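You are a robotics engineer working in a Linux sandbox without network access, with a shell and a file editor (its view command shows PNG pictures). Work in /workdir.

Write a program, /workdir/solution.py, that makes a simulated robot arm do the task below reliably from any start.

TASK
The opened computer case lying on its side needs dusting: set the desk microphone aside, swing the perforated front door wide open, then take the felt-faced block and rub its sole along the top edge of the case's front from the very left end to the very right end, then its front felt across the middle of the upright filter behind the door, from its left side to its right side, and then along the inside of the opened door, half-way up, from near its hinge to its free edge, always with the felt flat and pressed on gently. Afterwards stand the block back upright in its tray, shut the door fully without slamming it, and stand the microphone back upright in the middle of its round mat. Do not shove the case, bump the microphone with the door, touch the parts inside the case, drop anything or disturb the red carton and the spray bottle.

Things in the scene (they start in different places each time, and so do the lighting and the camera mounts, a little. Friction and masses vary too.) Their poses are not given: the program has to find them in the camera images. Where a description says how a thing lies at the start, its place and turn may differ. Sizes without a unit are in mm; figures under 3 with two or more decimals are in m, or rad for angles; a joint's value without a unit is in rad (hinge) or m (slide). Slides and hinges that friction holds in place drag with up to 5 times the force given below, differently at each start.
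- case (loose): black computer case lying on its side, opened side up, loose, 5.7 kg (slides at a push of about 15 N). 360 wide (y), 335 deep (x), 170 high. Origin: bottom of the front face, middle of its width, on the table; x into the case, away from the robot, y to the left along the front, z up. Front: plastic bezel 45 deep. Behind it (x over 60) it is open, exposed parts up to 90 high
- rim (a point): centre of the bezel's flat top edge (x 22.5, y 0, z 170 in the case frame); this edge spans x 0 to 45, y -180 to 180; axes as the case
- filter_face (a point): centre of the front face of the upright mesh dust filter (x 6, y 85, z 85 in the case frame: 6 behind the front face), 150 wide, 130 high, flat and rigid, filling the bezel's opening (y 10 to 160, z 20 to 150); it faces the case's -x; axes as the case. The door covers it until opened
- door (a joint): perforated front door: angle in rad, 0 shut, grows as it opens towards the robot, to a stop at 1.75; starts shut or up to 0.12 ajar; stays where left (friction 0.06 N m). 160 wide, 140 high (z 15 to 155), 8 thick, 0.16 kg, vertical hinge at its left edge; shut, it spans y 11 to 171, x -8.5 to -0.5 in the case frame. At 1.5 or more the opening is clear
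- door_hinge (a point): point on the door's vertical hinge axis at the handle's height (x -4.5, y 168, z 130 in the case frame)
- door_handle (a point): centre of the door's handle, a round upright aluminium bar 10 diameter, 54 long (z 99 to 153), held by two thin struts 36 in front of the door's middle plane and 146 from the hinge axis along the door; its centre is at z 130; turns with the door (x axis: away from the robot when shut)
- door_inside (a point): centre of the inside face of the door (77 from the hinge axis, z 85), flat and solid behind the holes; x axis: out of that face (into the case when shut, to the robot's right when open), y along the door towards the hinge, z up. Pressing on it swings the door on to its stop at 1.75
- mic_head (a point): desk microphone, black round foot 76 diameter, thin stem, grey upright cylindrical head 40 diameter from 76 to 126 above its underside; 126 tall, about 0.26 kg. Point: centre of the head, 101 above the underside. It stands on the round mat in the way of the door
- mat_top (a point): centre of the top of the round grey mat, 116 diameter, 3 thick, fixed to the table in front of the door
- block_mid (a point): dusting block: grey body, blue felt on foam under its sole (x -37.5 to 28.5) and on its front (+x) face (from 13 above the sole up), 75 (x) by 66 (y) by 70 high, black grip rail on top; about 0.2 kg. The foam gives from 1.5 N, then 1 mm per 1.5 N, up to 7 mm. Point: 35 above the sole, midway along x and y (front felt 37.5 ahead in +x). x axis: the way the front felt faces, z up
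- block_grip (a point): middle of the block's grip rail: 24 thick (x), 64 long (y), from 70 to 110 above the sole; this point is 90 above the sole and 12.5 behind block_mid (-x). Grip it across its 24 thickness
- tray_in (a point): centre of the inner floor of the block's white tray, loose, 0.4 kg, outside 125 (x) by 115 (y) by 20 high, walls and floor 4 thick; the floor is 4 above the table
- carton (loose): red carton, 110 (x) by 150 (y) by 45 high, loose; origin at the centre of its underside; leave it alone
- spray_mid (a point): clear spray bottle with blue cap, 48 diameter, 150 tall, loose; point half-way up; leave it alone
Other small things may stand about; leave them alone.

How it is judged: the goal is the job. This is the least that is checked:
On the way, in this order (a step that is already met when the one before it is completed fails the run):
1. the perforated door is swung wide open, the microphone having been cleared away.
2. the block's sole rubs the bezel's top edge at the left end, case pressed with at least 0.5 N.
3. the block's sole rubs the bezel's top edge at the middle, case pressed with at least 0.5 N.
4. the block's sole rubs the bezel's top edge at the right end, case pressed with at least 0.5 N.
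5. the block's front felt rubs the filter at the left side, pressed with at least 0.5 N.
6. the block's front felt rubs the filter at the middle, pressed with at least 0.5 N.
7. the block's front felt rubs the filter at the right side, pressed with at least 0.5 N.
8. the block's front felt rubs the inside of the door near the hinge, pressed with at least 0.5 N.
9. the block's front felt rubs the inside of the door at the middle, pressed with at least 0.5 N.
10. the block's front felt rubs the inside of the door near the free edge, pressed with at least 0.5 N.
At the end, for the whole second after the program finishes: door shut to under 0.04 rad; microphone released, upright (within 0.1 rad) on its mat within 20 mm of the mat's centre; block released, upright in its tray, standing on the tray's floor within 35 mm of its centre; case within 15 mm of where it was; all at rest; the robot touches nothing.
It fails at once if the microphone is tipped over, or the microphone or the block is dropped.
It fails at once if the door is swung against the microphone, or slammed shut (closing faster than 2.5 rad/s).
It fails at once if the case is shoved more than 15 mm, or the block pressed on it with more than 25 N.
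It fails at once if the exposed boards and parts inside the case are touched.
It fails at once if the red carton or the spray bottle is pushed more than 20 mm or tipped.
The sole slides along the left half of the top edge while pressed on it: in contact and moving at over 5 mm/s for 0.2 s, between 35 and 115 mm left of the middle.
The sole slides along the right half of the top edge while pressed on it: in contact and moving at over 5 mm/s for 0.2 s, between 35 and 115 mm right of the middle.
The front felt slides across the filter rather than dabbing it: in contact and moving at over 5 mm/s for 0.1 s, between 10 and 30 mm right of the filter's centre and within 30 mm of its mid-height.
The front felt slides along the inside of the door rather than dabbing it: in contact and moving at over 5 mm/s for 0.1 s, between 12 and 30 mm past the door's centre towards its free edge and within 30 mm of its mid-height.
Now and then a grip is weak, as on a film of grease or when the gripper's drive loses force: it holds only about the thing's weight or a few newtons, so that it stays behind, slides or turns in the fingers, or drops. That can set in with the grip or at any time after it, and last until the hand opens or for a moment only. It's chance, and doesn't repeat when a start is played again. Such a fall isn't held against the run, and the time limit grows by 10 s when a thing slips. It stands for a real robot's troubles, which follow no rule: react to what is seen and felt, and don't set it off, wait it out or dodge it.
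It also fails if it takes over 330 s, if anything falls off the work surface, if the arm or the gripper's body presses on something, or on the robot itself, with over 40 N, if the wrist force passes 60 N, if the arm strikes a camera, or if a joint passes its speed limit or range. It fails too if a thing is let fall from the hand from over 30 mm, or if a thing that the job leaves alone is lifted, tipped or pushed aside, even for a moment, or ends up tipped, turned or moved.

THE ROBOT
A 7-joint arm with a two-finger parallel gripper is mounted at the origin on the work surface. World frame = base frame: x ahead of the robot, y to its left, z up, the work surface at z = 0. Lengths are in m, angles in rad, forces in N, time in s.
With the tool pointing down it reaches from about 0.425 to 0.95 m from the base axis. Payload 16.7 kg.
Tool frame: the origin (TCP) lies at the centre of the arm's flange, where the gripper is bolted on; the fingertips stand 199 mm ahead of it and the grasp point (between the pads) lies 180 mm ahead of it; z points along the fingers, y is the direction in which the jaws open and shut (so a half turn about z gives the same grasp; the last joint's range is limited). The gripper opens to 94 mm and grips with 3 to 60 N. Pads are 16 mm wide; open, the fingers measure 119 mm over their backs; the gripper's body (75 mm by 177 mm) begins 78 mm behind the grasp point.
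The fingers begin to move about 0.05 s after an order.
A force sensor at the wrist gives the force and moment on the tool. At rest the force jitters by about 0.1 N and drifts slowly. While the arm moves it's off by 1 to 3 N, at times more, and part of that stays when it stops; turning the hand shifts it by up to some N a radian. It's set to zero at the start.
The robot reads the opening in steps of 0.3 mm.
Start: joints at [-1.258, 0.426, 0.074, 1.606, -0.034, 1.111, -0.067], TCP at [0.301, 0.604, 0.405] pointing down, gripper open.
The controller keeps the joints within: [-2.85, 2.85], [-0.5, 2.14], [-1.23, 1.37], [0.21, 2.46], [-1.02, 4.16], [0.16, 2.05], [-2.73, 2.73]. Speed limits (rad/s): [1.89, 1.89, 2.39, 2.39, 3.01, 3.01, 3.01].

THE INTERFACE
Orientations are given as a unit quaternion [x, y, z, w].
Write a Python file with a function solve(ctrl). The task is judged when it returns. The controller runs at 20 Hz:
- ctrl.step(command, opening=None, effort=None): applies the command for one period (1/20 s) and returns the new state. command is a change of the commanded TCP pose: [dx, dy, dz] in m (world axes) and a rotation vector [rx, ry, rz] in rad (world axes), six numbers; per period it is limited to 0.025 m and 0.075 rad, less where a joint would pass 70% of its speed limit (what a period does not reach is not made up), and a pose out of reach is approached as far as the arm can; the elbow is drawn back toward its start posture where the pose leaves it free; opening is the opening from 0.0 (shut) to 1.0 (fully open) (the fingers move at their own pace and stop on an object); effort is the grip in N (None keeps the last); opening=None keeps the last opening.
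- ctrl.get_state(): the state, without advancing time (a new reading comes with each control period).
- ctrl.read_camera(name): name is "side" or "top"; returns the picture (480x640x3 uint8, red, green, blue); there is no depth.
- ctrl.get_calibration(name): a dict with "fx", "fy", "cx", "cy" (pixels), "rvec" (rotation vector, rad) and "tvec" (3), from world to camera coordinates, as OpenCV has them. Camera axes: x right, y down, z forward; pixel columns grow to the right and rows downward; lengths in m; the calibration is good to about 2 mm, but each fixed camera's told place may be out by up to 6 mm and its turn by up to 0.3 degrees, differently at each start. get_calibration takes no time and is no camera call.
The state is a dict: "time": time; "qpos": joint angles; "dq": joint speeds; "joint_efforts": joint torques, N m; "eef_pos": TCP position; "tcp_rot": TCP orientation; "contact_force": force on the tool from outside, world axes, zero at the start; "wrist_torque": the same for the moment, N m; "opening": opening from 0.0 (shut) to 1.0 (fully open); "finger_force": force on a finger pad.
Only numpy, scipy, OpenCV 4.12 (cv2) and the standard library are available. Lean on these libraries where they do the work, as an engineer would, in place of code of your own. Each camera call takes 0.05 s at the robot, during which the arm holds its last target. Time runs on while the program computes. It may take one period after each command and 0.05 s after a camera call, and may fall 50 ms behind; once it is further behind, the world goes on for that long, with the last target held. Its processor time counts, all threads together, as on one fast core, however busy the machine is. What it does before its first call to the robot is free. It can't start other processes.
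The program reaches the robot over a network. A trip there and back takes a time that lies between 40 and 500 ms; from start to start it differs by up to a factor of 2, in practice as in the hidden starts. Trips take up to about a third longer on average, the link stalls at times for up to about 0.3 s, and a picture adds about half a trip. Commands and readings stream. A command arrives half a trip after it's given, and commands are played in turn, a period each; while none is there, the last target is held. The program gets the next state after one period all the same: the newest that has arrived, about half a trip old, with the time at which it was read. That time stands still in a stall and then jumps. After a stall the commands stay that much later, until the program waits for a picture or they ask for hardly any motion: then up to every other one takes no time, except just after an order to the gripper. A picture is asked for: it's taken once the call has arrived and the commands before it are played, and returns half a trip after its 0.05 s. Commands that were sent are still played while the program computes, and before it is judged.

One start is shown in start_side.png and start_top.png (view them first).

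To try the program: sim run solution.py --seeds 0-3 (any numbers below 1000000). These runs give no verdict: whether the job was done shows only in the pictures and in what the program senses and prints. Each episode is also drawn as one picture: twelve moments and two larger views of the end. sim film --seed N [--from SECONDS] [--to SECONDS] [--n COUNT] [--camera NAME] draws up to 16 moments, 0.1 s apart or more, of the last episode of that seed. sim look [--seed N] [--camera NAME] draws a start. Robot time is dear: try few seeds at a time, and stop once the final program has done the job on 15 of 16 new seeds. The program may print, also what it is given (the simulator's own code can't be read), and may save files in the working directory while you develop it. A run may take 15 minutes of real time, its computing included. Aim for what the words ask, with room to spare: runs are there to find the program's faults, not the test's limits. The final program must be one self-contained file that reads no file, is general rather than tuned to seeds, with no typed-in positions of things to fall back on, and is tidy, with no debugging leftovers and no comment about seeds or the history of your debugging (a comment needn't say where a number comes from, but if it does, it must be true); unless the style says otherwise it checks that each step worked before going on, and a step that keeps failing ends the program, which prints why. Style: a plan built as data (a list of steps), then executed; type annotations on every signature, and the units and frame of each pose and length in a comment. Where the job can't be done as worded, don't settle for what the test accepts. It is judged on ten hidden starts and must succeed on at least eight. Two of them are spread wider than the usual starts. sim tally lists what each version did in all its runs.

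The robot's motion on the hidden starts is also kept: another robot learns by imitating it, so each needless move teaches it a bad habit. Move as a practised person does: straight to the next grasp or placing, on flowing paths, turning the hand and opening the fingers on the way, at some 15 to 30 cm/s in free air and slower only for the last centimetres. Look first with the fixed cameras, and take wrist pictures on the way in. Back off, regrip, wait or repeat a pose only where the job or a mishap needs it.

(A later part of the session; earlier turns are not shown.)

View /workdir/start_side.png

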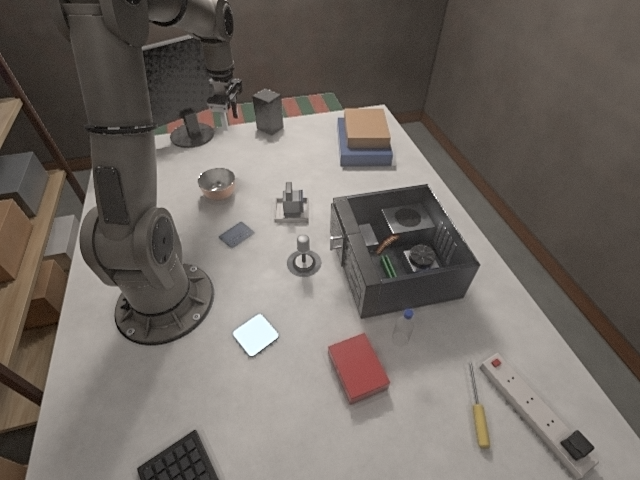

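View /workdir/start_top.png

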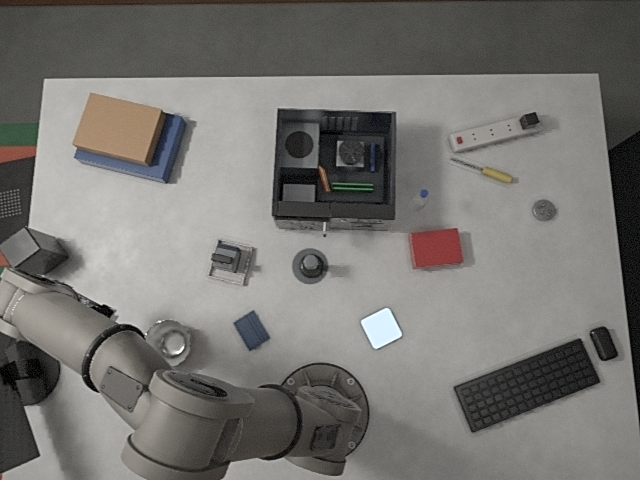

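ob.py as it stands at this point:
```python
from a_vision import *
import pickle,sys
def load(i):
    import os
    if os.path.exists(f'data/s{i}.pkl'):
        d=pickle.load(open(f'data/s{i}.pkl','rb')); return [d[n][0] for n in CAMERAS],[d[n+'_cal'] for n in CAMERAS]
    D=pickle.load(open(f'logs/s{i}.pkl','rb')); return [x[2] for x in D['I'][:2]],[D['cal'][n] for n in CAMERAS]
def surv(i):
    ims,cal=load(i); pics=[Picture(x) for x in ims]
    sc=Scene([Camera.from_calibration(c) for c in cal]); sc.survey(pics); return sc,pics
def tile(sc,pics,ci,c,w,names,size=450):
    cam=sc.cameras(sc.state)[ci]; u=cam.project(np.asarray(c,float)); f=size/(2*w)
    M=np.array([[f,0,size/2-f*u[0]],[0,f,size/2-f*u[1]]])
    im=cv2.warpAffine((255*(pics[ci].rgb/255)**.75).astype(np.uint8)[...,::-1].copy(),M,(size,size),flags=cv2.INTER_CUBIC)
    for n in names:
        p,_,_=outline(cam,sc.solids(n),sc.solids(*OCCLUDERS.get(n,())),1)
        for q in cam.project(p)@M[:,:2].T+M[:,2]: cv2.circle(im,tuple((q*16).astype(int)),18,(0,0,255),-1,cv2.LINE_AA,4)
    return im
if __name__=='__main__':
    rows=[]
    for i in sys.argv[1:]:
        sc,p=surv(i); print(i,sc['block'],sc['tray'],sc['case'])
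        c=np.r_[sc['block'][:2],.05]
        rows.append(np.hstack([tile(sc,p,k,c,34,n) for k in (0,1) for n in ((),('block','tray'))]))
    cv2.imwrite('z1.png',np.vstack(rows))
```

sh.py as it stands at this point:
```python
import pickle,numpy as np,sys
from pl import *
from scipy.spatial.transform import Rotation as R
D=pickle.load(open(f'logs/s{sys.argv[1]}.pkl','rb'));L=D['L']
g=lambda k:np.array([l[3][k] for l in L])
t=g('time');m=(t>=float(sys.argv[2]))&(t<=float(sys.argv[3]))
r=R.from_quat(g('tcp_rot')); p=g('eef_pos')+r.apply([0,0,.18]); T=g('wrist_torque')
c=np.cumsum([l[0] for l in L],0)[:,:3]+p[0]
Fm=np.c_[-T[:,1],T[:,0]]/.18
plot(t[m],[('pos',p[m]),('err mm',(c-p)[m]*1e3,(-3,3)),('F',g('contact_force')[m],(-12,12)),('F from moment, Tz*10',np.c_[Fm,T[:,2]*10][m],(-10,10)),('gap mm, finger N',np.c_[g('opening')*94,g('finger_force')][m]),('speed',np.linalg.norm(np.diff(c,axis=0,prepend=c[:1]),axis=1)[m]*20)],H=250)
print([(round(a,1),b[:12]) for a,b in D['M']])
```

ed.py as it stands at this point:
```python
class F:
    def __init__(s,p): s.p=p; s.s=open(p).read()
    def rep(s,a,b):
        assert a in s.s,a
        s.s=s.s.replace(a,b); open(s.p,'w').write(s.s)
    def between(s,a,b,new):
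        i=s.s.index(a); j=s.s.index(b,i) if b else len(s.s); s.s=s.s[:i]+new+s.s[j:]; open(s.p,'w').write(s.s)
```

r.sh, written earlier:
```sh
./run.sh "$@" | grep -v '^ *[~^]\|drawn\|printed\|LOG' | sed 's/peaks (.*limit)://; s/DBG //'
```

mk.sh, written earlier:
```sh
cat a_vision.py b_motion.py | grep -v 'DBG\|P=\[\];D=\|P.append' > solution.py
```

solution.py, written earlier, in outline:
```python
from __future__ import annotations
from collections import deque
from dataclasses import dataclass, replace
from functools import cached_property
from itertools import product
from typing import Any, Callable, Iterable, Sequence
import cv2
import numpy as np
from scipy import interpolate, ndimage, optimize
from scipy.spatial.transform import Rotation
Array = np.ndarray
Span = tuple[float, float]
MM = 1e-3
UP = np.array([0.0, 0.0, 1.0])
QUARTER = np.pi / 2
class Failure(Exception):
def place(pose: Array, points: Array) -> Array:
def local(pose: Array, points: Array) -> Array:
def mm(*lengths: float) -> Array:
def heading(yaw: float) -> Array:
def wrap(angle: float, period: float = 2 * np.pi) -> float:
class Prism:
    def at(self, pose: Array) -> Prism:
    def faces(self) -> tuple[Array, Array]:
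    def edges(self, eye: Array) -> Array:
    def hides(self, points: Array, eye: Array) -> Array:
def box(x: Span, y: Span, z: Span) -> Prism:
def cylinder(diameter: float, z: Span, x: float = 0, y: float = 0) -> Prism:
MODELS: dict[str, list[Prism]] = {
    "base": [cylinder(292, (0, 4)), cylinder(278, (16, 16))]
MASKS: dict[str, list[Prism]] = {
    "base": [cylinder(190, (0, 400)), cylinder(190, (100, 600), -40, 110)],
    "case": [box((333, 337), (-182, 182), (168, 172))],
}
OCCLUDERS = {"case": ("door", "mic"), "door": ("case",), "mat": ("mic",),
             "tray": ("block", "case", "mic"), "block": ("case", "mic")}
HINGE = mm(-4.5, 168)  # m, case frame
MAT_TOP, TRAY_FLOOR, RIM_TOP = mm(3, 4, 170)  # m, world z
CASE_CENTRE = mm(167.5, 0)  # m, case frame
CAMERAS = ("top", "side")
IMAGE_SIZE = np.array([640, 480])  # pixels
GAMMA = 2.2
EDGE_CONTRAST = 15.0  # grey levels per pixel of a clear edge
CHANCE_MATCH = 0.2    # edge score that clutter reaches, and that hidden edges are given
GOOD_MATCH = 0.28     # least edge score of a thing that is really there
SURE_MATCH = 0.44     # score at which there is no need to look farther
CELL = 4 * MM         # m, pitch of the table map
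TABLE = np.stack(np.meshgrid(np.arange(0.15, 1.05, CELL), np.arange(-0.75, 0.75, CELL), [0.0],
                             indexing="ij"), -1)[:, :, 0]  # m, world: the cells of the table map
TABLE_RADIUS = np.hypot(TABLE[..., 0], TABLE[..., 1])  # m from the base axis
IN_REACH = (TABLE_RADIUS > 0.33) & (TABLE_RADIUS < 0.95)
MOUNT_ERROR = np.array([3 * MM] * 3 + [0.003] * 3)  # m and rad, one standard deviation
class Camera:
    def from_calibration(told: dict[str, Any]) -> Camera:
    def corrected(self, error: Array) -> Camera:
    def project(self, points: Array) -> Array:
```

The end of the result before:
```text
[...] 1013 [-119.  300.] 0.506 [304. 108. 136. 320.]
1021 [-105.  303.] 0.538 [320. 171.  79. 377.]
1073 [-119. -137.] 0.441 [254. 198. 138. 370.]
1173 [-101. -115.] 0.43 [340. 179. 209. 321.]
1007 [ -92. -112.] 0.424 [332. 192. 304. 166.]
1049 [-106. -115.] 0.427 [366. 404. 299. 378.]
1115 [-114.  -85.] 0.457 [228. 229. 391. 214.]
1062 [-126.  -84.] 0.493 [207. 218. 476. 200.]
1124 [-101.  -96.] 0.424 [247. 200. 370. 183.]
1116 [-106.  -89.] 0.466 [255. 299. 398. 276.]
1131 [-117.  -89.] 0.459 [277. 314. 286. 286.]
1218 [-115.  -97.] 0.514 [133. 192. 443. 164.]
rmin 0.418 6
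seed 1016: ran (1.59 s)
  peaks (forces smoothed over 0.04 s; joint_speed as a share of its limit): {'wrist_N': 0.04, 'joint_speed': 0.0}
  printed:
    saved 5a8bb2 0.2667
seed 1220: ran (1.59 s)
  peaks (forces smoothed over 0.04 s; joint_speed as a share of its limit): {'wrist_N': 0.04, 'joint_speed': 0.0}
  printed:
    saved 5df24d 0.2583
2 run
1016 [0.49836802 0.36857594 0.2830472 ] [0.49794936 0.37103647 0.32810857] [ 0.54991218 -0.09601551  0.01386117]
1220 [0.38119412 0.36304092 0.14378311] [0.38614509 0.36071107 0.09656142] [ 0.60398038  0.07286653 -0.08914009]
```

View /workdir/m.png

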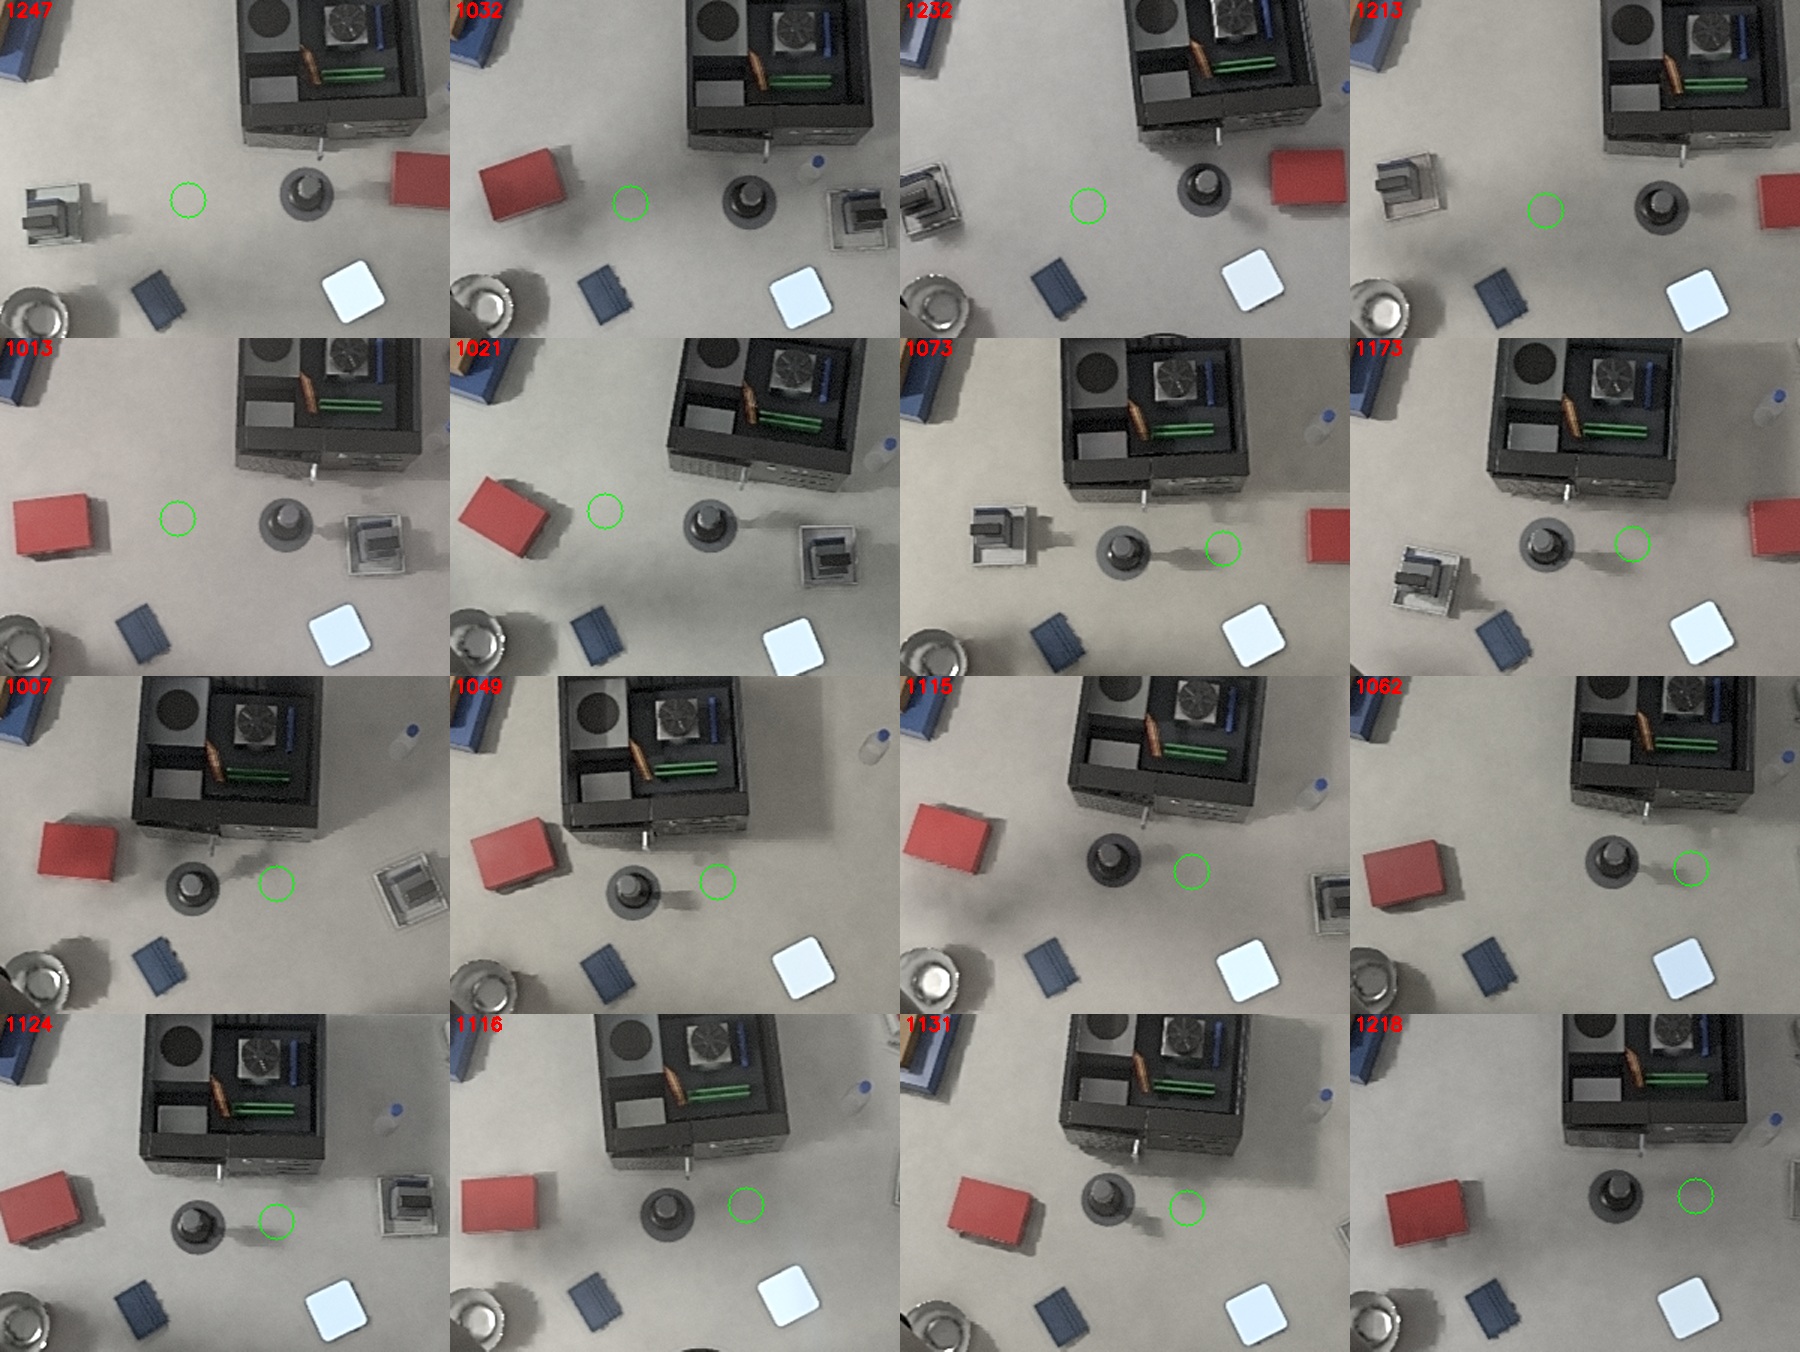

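```bash
cd /workdir && bash r.sh 103,1126,1114,1032 a_vision.py b_motion.py ver.py 2>&1 | cut -c1-220
```

```text
seed 103: ran (63.51 s, 3.32 s of it while the program computed)
   {'wrist_N': 12.65, 'joint_speed': 0.51}
    8.3 mic slide 0.2
    14.1 hinge [ 0.4 -1. ]
    15.0 stop drag 2.5 contact 1.3
    18.9 fallen 0.5 [(0.64, [0.354, 0.316, 0.19, 0.004]), (0.54, [0.355, 0.315, 0.06, 0.004]), (0.47, [0.355, 0.316, 0.32, 0.004]), (0.32, [0.365, 0.316, -0.19, 0.004])]
    19.1 look door 1.75 [0.354 0.316 0.16 ] 0.004
    29.0 rub rail 0.0 91.5 depth 1.3 -> 1.3 (max 1.6) force 2.8..5.2 drag 1.0 max 1.2
    34.0 rub rail 0.0 91.5 depth 1.4 -> 1.0 (max 1.5) force 3.3..3.9 drag 0.7 max 0.9
    38.4 rub rail 0.0 91.5 depth 1.3 -> 1.5 (max 1.5) force 2.4..4.2 drag 0.6 max 0.7
    48.5 hinge [0.5 0.7]
    49.4 stop drag 0.8 contact 0.1
    55.7 mic slide 0.1
    57.5 mic seen [-1.  3.]
    57.5 Done.
    62.2 END case shift [ 0.2  1.  -4.6] door 0.005 mic [-1.2  0.1] block [5.2 4.2]
seed 1126: ran (60.67 s, 3.28 s of it while the program computed)
   {'wrist_N': 15.03, 'joint_speed': 0.49}
    7.2 mic slide 0.2
    12.7 hinge [ 0.7 -1.3]
    13.2 stop drag 1.8 contact -0.1
    16.6 fallen 0.5 [(0.44, [0.382, 0.377, -0.16, 0.004]), (0.43, [0.381, 0.377, -0.17, 0.004]), (0.33, [0.376, 0.388, 0.09, 0.004]), (0.24, [0.393, 0.384, -0.67, 0.004])]
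    16.8 look door 1.75 [ 0.382  0.377 -0.13 ] 0.004
    26.6 rub rail 12.0 91.5 depth 0.4 -> 0.9 (max 1.0) force 2.5..5.6 drag 1.0 max 1.2
    31.9 rub rail 12.0 91.5 depth 1.1 -> 0.6 (max 1.1) force 3.5..4.9 drag 0.8 max 1.3
    36.4 rub rail 12.0 91.5 depth 1.4 -> 1.2 (max 1.4) force 2.8..4.2 drag 0.2 max 1.0
    46.8 hinge [-0.1  0.2]
    47.2 stop drag 0.2 contact -0.3
    52.9 mic slide 0.2
    54.5 mic seen [1. 3.]
    54.5 Done.
    59.3 END case shift [ 0.   0.8 -3.1] door -0.002 mic [-0.2  0.8] block [-0.3  9.8]
seed 1114: ran (62.01 s, 4.28 s of it while the program computed)
   {'wrist_N': 11.7, 'joint_speed': 0.48}
    7.9 mic slide 0.2
    13.6 hinge [-0.2 -0.6]
    14.1 stop drag 1.7 contact -0.2
    17.7 fallen 0.5 [(0.49, [0.417, 0.367, 0.094, 0.004]), (0.38, [0.416, 0.376, 0.224, 0.004]), (0.3, [0.405, 0.362, -0.346, 0.004]), (0.28, [0.394, 0.34, -0.036, 0.004])]
    17.9 look door 1.75 [0.418 0.368 0.124] 0.004
    27.5 rub rail 12.0 91.5 depth 1.8 -> 1.6 (max 2.0) force 2.9..6.1 drag 0.9 max 1.0
    32.3 rub rail 12.0 91.5 depth 1.3 -> 1.0 (max 1.5) force 3.0..3.9 drag 0.7 max 0.7
    37.0 rub rail 12.0 91.5 depth 1.9 -> 1.8 (max 1.9) force 2.8..3.9 drag 0.4 max 0.8
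    47.2 hinge [0.2 0.8]
    47.9 stop drag 0.7 contact 0.1
    53.7 mic slide 0.2
    55.4 mic seen [1. 1.]
    55.4 Done.
    60.7 END case shift [ 0.2  1.  -4.3] door 0.002 mic [1.2 0.5] block [0.5 9.4]
seed 1032: ran (70.28 s, 2.86 s of it while the program computed)
   {'wrist_N': 13.13, 'joint_speed': 0.41}
    6.4 set the microphone aside: the mic slipped out of the fingers
    8.1 look mic [ 0.448 -0.087  0.   ]
    12.6 mic slide 0.2
    18.4 hinge [-0.5 -0.5]
    18.7 stop drag 1.4 contact -0.7
    29.8 rub rail 0.0 91.5 depth 1.1 -> 0.9 (max 1.3) force 2.8..5.6 drag 1.0 max 1.1
    35.2 rub rail 0.0 91.5 depth 1.4 -> 0.7 (max 1.4) force 3.2..4.0 drag 0.6 max 1.1
    39.8 rub rail 0.0 91.5 depth 2.0 -> 2.0 (max 2.0) force 2.8..3.6 drag 0.1 max 0.4
    52.5 hinge [0.1 0.8]
    53.6 stop drag 0.3 contact 0.3
    61.3 mic slide 0.0
    63.4 mic seen [ 0. -1.]
    63.4 Done.
    69.0 END case shift [ 0.3  1.4 -3.7] door -0.004 mic [-0.1 -0.3] block [ 0.5 -0.5]
4 run
```

```bash
cd /workdir && python3 - <<'E'
from ob import *
rows=[]
for s in (103,1126,1114):
    D=pickle.load(open(f'logs/s{s}.pkl','rb')); sc,p0=surv(s); b0,t0=sc['block'],sc['tray']
    sc.door_angle=1.75; sc['mic']=np.r_[find_parking(sc,sc.views(p0)[0]),0]
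    p=[Picture(i[2]) for i in D['I'][2:4]]
    sc['block'],f=find_fallen_block(sc,sc.views(p),b0); print(s,(sc['block']-b0).round(3),(sc['tray']-t0).round(3))
    c=np.r_[sc['block'][:2],.05]
    rows.append(np.hstack([tile(sc,p,k,c,40,n) for k in (0,1) for n in ((),('block','tray'))]))
cv2.imwrite('z1.png',np.vstack(rows))
E
python3 sh.py 1126 9 46
```

View /workdir/z1.png

View /workdir/p.png

```text
DBG fallen 0.5 [(0.64, [0.354, 0.316, 0.191, 0.004]), (0.54, [0.355, 0.315, 0.061, 0.004]), (0.47, [0.355, 0.316, 0.321, 0.004]), (0.32, [0.365, 0.316, -0.189, 0.004])]
103 [-0.006  0.013  0.22 ] [0.008 0.019 0.255]
DBG fallen 3.141592653589793 [(0.44, [0.38, 0.378, -0.05, 0.004]), (0.44, [0.381, 0.378, -0.159, 0.004]), (0.43, [0.38, 0.378, -0.169, 0.004]), (0.42, [0.379, 0.376, -0.06, 0.004])]
1126 [-0.003  0.008  0.178] [-0.006  0.009  0.202]
DBG fallen 0.5 [(0.49, [0.417, 0.368, 0.094, 0.004]), (0.38, [0.416, 0.377, 0.224, 0.004]), (0.28, [0.394, 0.341, -0.036, 0.004]), (0.27, [0.423, 0.381, 0.474, 0.004])]
1114 [0.    0.003 0.   ] [0.    0.001 0.03 ]
[(7.2, 'DBG mic slid'), (12.7, 'DBG hinge [ '), (13.2, 'DBG stop dra'), (16.6, 'DBG fallen 0'), (16.8, 'DBG look doo'), (26.6, 'DBG rub rail'), (31.9, 'DBG rub rail'), (36.4, 'DBG rub rail'), (46.8, 'DBG hinge [-'), (47.2, 'DBG stop dra'), (52.9, 'DBG mic slid'), (54.5, 'DBG mic seen'), (54.5, 'Done.'), (59.3, 'END case shi')]
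```

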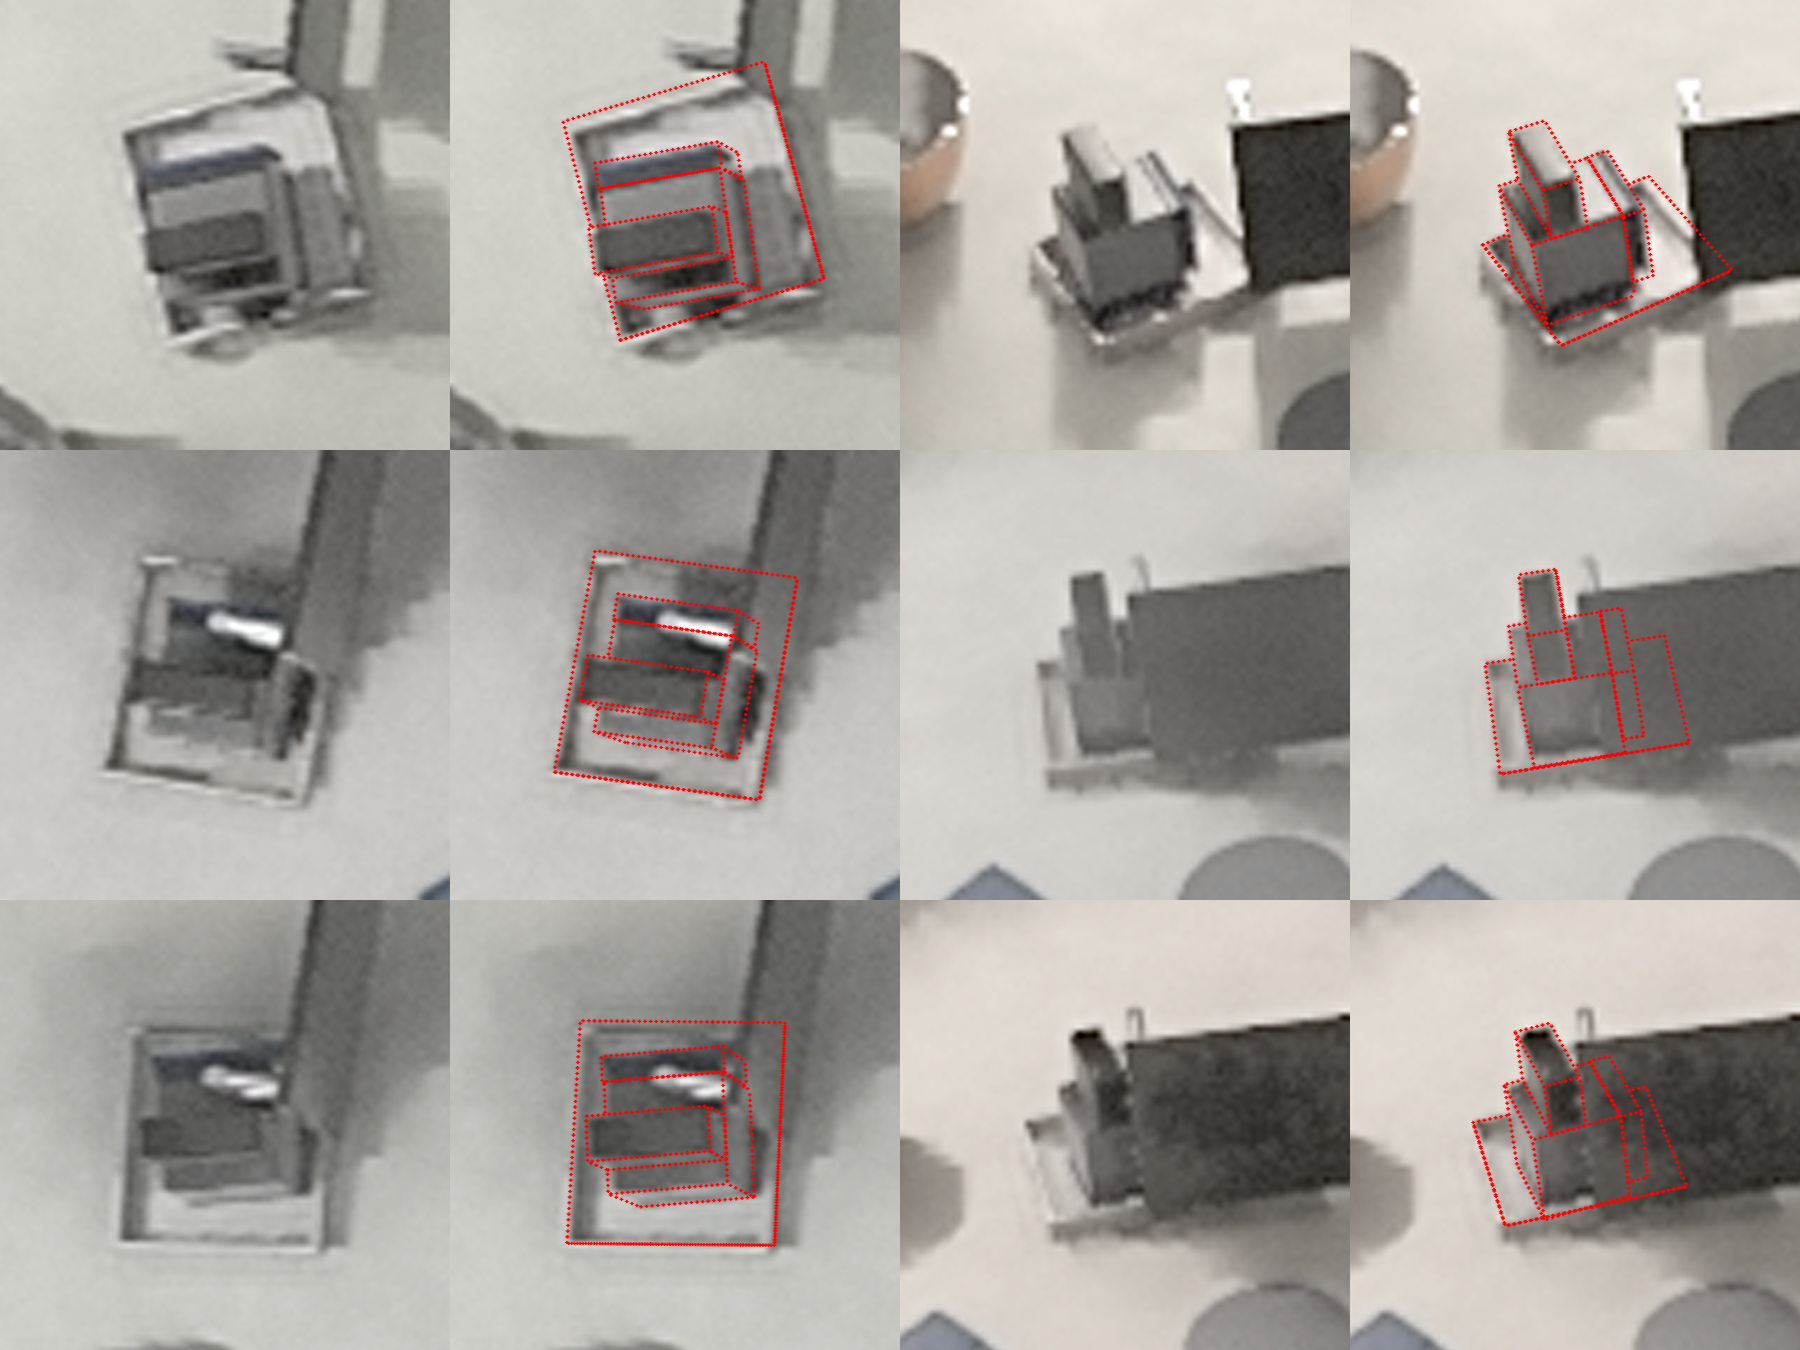

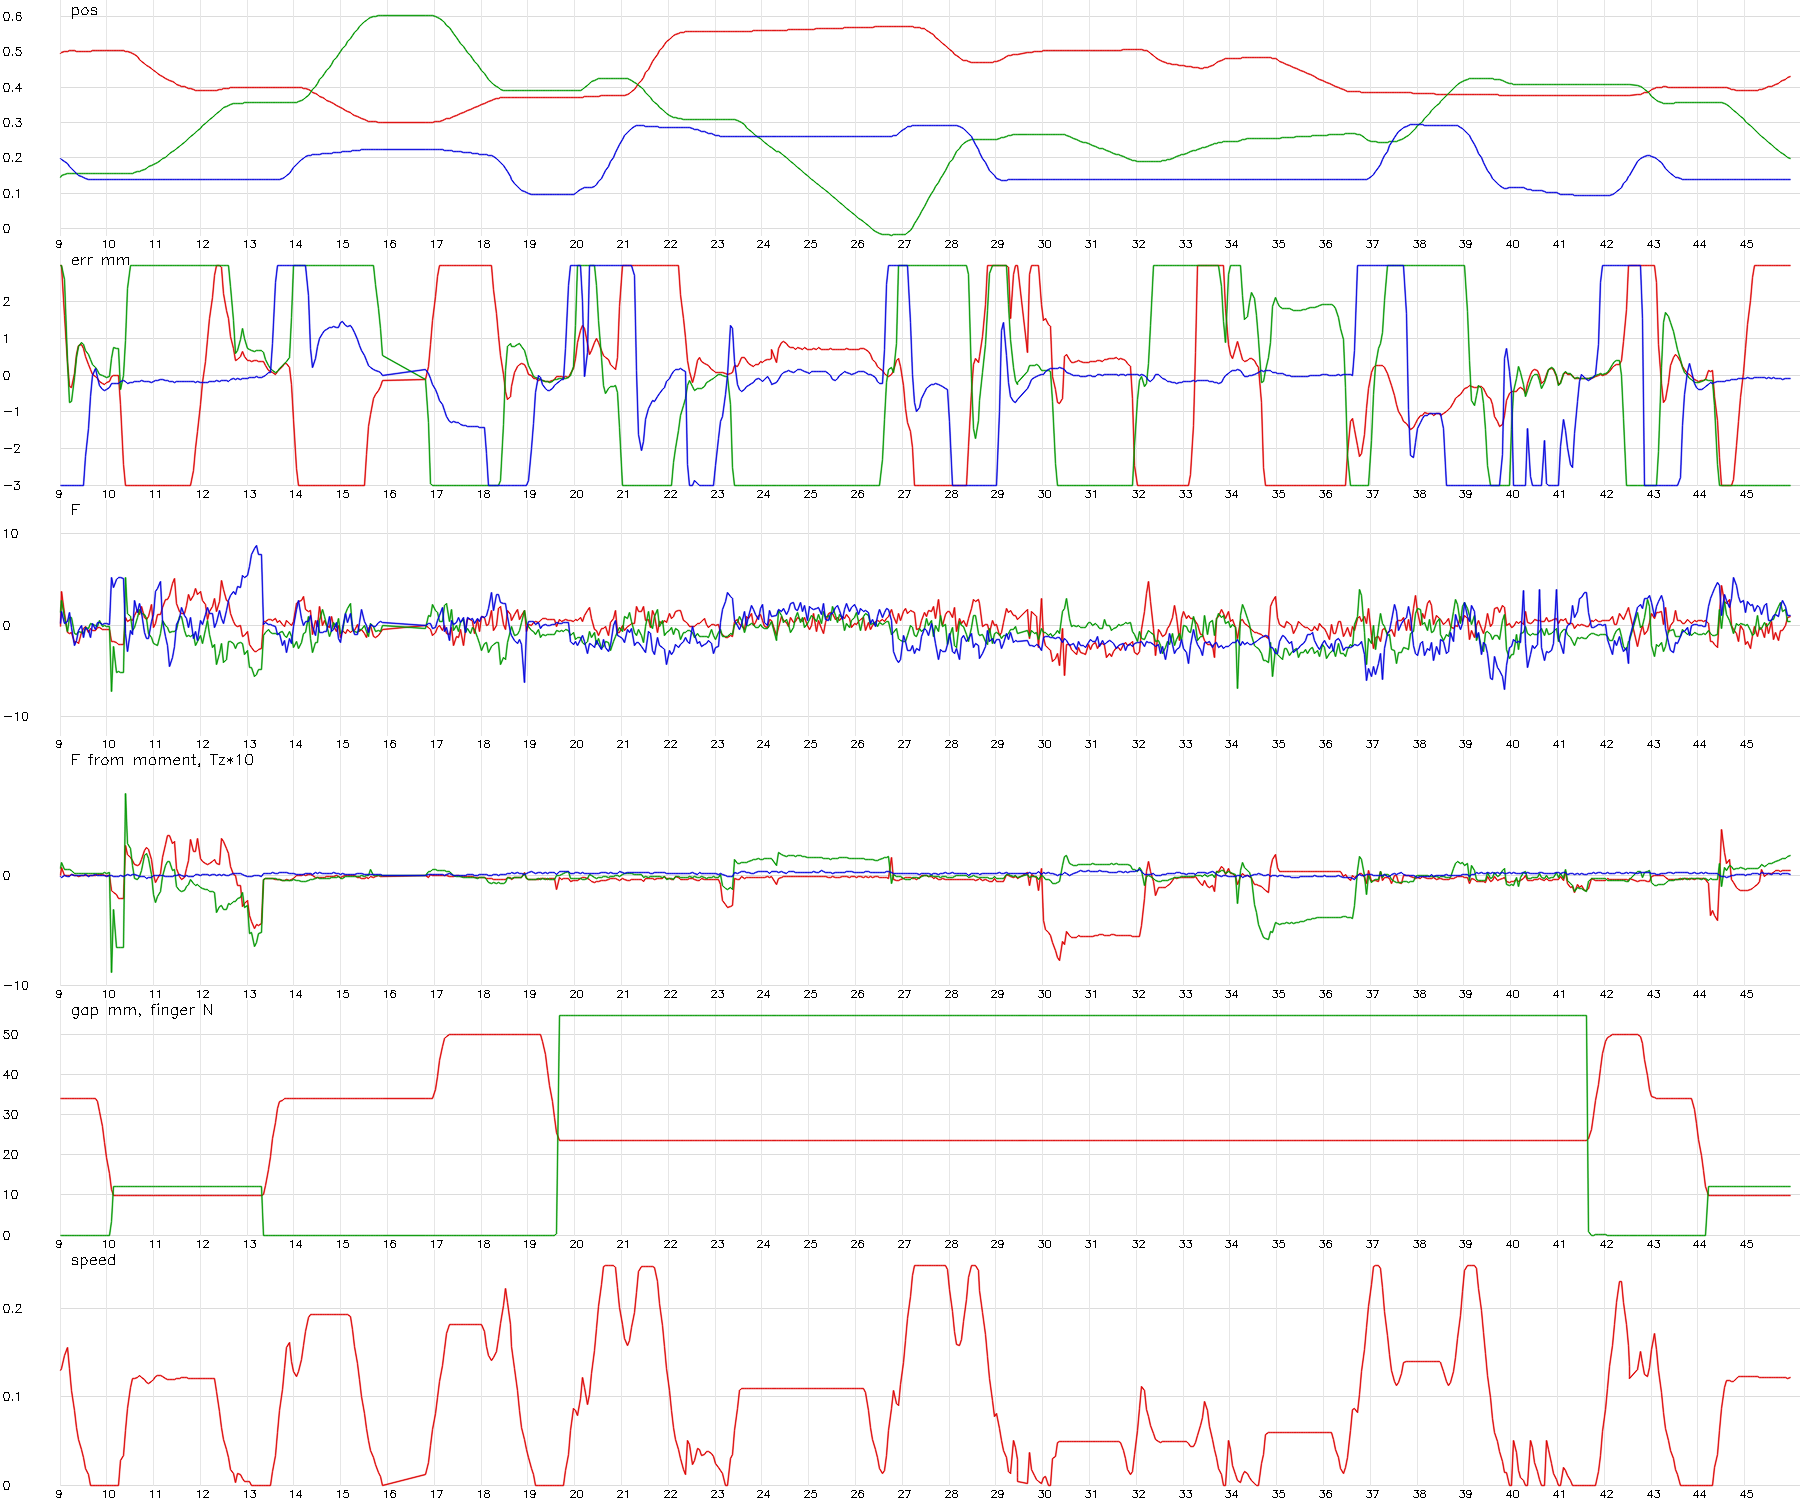

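```bash
cd /workdir && bash mk.sh && python3 -c "import solution" && grep -n -i 'DBG\|seed\|todo\|debug' solution.py; awk 'length>104{print FNR": "$0}' solution.py; sed -n '/^RAIL_GRIP/,/^MAX_SLIDE/p;/^class Grip/,/^MIC_GRIP/p;/def dodge/,/def check_firm/p;/def stand_block/,/^# ----/p' solution.py
```

```text
944:         """Level shift (m, world) that takes a block at a planar pose clear of the open door's handle."""
class Grip:
    size: float    # m between the closed pads
    slack: float   # m more than that at most, or the thing sits askew between them
    width: float   # m between the pads on the way in and out
    effort: float  # N
    lead: Span     # m, see Arm.touch(), for feeling with the thing held


GRIPS = {"mic": Grip(40 * MM, 3 * MM, 64 * MM, 12.0, (0.6 * MM, 7 * MM)),
         "door": Grip(10 * MM, 3 * MM, 34 * MM, 12.0, (1 * MM, 2 * MM)),
         "block": Grip(24 * MM, 1 * MM, 50 * MM, 55.0, (2.5 * MM, 7 * MM))}

MIC_GRIP = 101 * MM  # m from the microphone's underside up to the grasp point
RAIL_GRIP = mm(-12.5, 0, 91.5)  # m, block frame with z = 0 at the sole: the grasp point
SOLE = mm(-4.5, 0, 0)           # m, same frame: centre of the sole
FRONT = mm(37.5, 0, 41.5)       # m, same frame: centre of the front felt
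FOOTPRINT = mm(37.5, 33)        # m, same frame: half the block's length and width
LOW_LIFT = 20 * MM   # m that takes the sole over the tray's wall and keeps the body under the handle
FOAM_PRELOAD = 1.5   # N before the foam gives
FOAM_RATE = 1200.0   # N/m, foam and arm in series
FOAM_SETTLING = 0.6  # s, time constant of the force control
MAX_SLIDE = 18 * MM  # m that the block may slide down in the fingers before it is taken anew
    def dodge(self, pose: Array) -> Array:
        """Level shift (m, world) that takes a block at a planar pose clear of the open door's handle."""
        door, half = self.scene["door"], FOOTPRINT + 20 * MM
        handle, inward = local(pose, place(door, HANDLE))[:2], heading(door[2] - pose[2])[:2]
        depth = ((half - handle * np.sign(inward)) / (abs(inward) + 1e-9)).min()
        return -heading(door[2]) * depth * (abs(handle) < half).all()

    def rail_hand(self) -> Array:
        """Choose where to hold the standing block, and return the hand pose for that."""
        pose = self.scene["block"]
        aside = np.clip(self.dodge(pose) @ heading(pose[2] + QUARTER), -12 * MM, 12 * MM)
        # On the bare table it is held higher, so that the gripper's body clears the case.
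        self.on_rail = RAIL_GRIP + [0, aside, max(0, 1.5 * (TRAY_FLOOR - self.block_floor))]
        return self.standing_hand(pose, self.block_floor)

    def check_tray(self) -> None:
        """Look for the tray and the block again if they stood within the door's swing."""
        cells = local(self.scene["door"], TABLE[covered(self.scene.solids("tray")[0])])
        if ((cells[:, 0] > -10 * MM) & (np.linalg.norm(cells, axis=1) < 165 * MM)).any():
            self.find_loose_block(self.scene["block"])

    def take_block(self) -> None:
        """Grip the block, unless it is in the hand."""
        if self.held:
            return
        if self.scene.door_angle != DOOR_OPEN:  # a falling block has knocked it
            self.swing_door(DOOR_OPEN)
        self.take("block", self.rail_hand())
        self.lift_block()

    def lift_block(self) -> None:
        """Plan the way up for the block just gripped, clear of the door and the filter's frame."""
        pose, self.rubbed = self.arm.goal, False
        low = shifted(pose, LOW_LIFT * UP)
        if self.in_bay(pose):
            away = np.r_[self.scene["mat"][:2] - pose[:2], 0]
            self.exit = [low, shifted(low, LOW_LIFT * UP + away / 2)]
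        else:
            clear = shifted(low, self.dodge(self.scene["block"]))
            self.exit = [low, clear, at_height(clear, BLOCK_CRUISE)]

    def check_firm(self) -> None:
    def stand_block(self, pose: Array, floor: float, straight: bool = False,
                    slide_limit: float = np.inf) -> None:
        """Stand the held block at a planar pose on a floor (m, world z), straight or from above.

        It is not let go if it lands more than slide_limit (m) higher than expected.
        """
        down = self.standing_hand(pose, floor)
        way = [at_height(down, floor + RAIL_GRIP[2] + 30 * MM)]
        if self.dodge(pose).any():
            low = shifted(down, LOW_LIFT * UP)
            way = [shifted(low, self.dodge(pose)), low]
        if straight:
            way = [at_height(down, min(way[-1][2], self.arm.goal[2]))]
        else:
            self.exit.append(at_height([self.arm.goal, *self.exit][-1], BLOCK_CRUISE))
        self.go(*way, watch=self.check_held)
        if self.set_down(down) > slide_limit:
            raise Failure("the block landed too high")
        self.scene["block"], self.block_floor = pose, floor
        self.let_go()

    def return_block(self) -> None:
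        self.take_block()
        dodge = self.dodge(self.scene["tray"])[:2]  # off centre if the door's handle is in the way
        spot = self.scene["tray"] + np.r_[dodge / max(1, np.linalg.norm(dodge) / (12 * MM)), 0]
        self.stand_block(spot, TRAY_FLOOR, slide_limit=13 * MM)  # the tray's wall is 16 mm high

    # Mishaps

    def regrip_block(self) -> None:
        """Stand the held block on the nearest safe spot and grip it anew."""
        arm, scene = self.arm, self.scene
        case, yaw = scene["case"], arm.goal[3] - QUARTER
        x, y = local(case, arm.goal[:2])
        if abs(x - 0.013) < 0.02 and abs(y) < 0.17 and abs(yaw - case[2]) < 0.1:
            spot = place(case, np.array([25 * MM, np.clip(y, -0.155, 0.155)]))
            self.stand_block(np.r_[spot, case[2]], RIM_TOP, straight=True)
        elif not self.rubbed and np.linalg.norm(arm.goal[:2] - scene["block"][:2]) < 0.1:
            self.stand_block(scene["block"], self.block_floor, straight=True)
        else:
            self.stand_block(np.r_[scene["mat"][:2], np.clip(yaw, -0.3, QUARTER)], MAT_TOP,
                             straight=self.in_bay(arm.goal))
        if self.rubbed:  # it may have turned or slid along the rail
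            _, seen = search(self.look("side"), block_on(self.block_floor), scene["block"], 32 * MM,
                             2 * MM, [scene["block"][2]], scene.solids("mic"))
            sideways = local(scene["block"], seen[:2]) * [0, 1]
            scene["block"] = np.r_[place(scene["block"], sideways), seen[2]]
        self.exit = []
        arm.move(self.rail_hand())
        self.close()
        self.lift_block()

    def find_loose_block(self, lost: Array) -> None:
        """Clear the cameras' view; find the block, last at a planar pose, and what may have moved."""
        scene = self.scene
        self.go(self.lookout)
        views = self.look(*CAMERAS)
        self.find_mic(views, scene["mic"])
        scene.find_door(views, np.arange(DOOR_OPEN, 0, -0.01))
        scene["block"], self.block_floor = find_fallen_block(scene, views, lost)
        if scene.door_angle > DOOR_OPEN - 0.06:
            scene.door_angle = DOOR_OPEN

    def recover(self) -> None:
        """After a failure, get back to a known state from which the step can start over."""
        arm, scene = self.arm, self.scene
        arm.brake()
        self.exit = []
        if self.held and arm.holds(GRIPS[self.thing].size):
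            if self.thing == "block":
                self.regrip_block()
                return
            if self.thing == "mic":
                self.set_down(self.mic_hand(arm.goal, arm.goal[3]))
        self.let_go()
        if self.thing == "block":
            rail = np.r_[self.last_hold[:2], self.last_hold[3] - QUARTER]
            self.find_loose_block(np.r_[place(rail, -self.on_rail[:2]), rail[2]])
            return
        self.go(at_height(self.last_hold, self.exit[0][2]))
        if self.thing == "mic":
            self.find_mic(self.look("side"), self.last_hold)
        else:
            scene.find_door(self.look("side"), np.arange(DOOR_OPEN, -0.005, -0.01))


# ------------------------------------------------------------------------------------------ plan
```

```bash
cd /workdir && python3 - <<'E'
from ed import F
b=F('b_motion.py')
b.rep("that takes a block at a planar pose clear of the open door's handle.","that takes a block at a planar pose clear of the door's handle.")
E
bash mk.sh && python3 -c "import solution" && awk 'length>104{print FNR": "$0}' solution.py; md5sum solution.py; sim run solution.py --seeds 200-203
```

```text
7cc6fb220837354f33b5273fdf4a0a66  solution.py
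seed 200: ran (60.56 s, 1.07 s of it while the program computed)
  peaks (forces smoothed over 0.04 s; joint_speed as a share of its limit): {'wrist_N': 11.96, 'joint_speed': 0.41}
  printed:
    Done.
seed 201: ran (68.53 s, 0.97 s of it while the program computed)
  peaks (forces smoothed over 0.04 s; joint_speed as a share of its limit): {'wrist_N': 16.2, 'joint_speed': 0.41}
  printed:
    stand the microphone on its mat: the mic slipped out of the fingers
    Done.
seed 202: ran (62.47 s, 0.89 s of it while the program computed)
  peaks (forces smoothed over 0.04 s; joint_speed as a share of its limit): {'wrist_N': 10.33, 'joint_speed': 0.41}
  printed:
    stand the microphone on its mat: the mic slipped out of the fingers
    Done.
seed 203: ran (65.27 s, 1.34 s of it while the program computed)
  peaks (forces smoothed over 0.04 s; joint_speed as a share of its limit): {'wrist_N': 13.78, 'joint_speed': 0.41}
  printed:
    Done.
seed 200 drawn, picture: /workdir/pics/film_79_200.png
seed 201 drawn, picture: /workdir/pics/film_79_201.png
seed 202 drawn, picture: /workdir/pics/film_79_202.png
seed 203 drawn, picture: /workdir/pics/film_79_203.png
4 run
```

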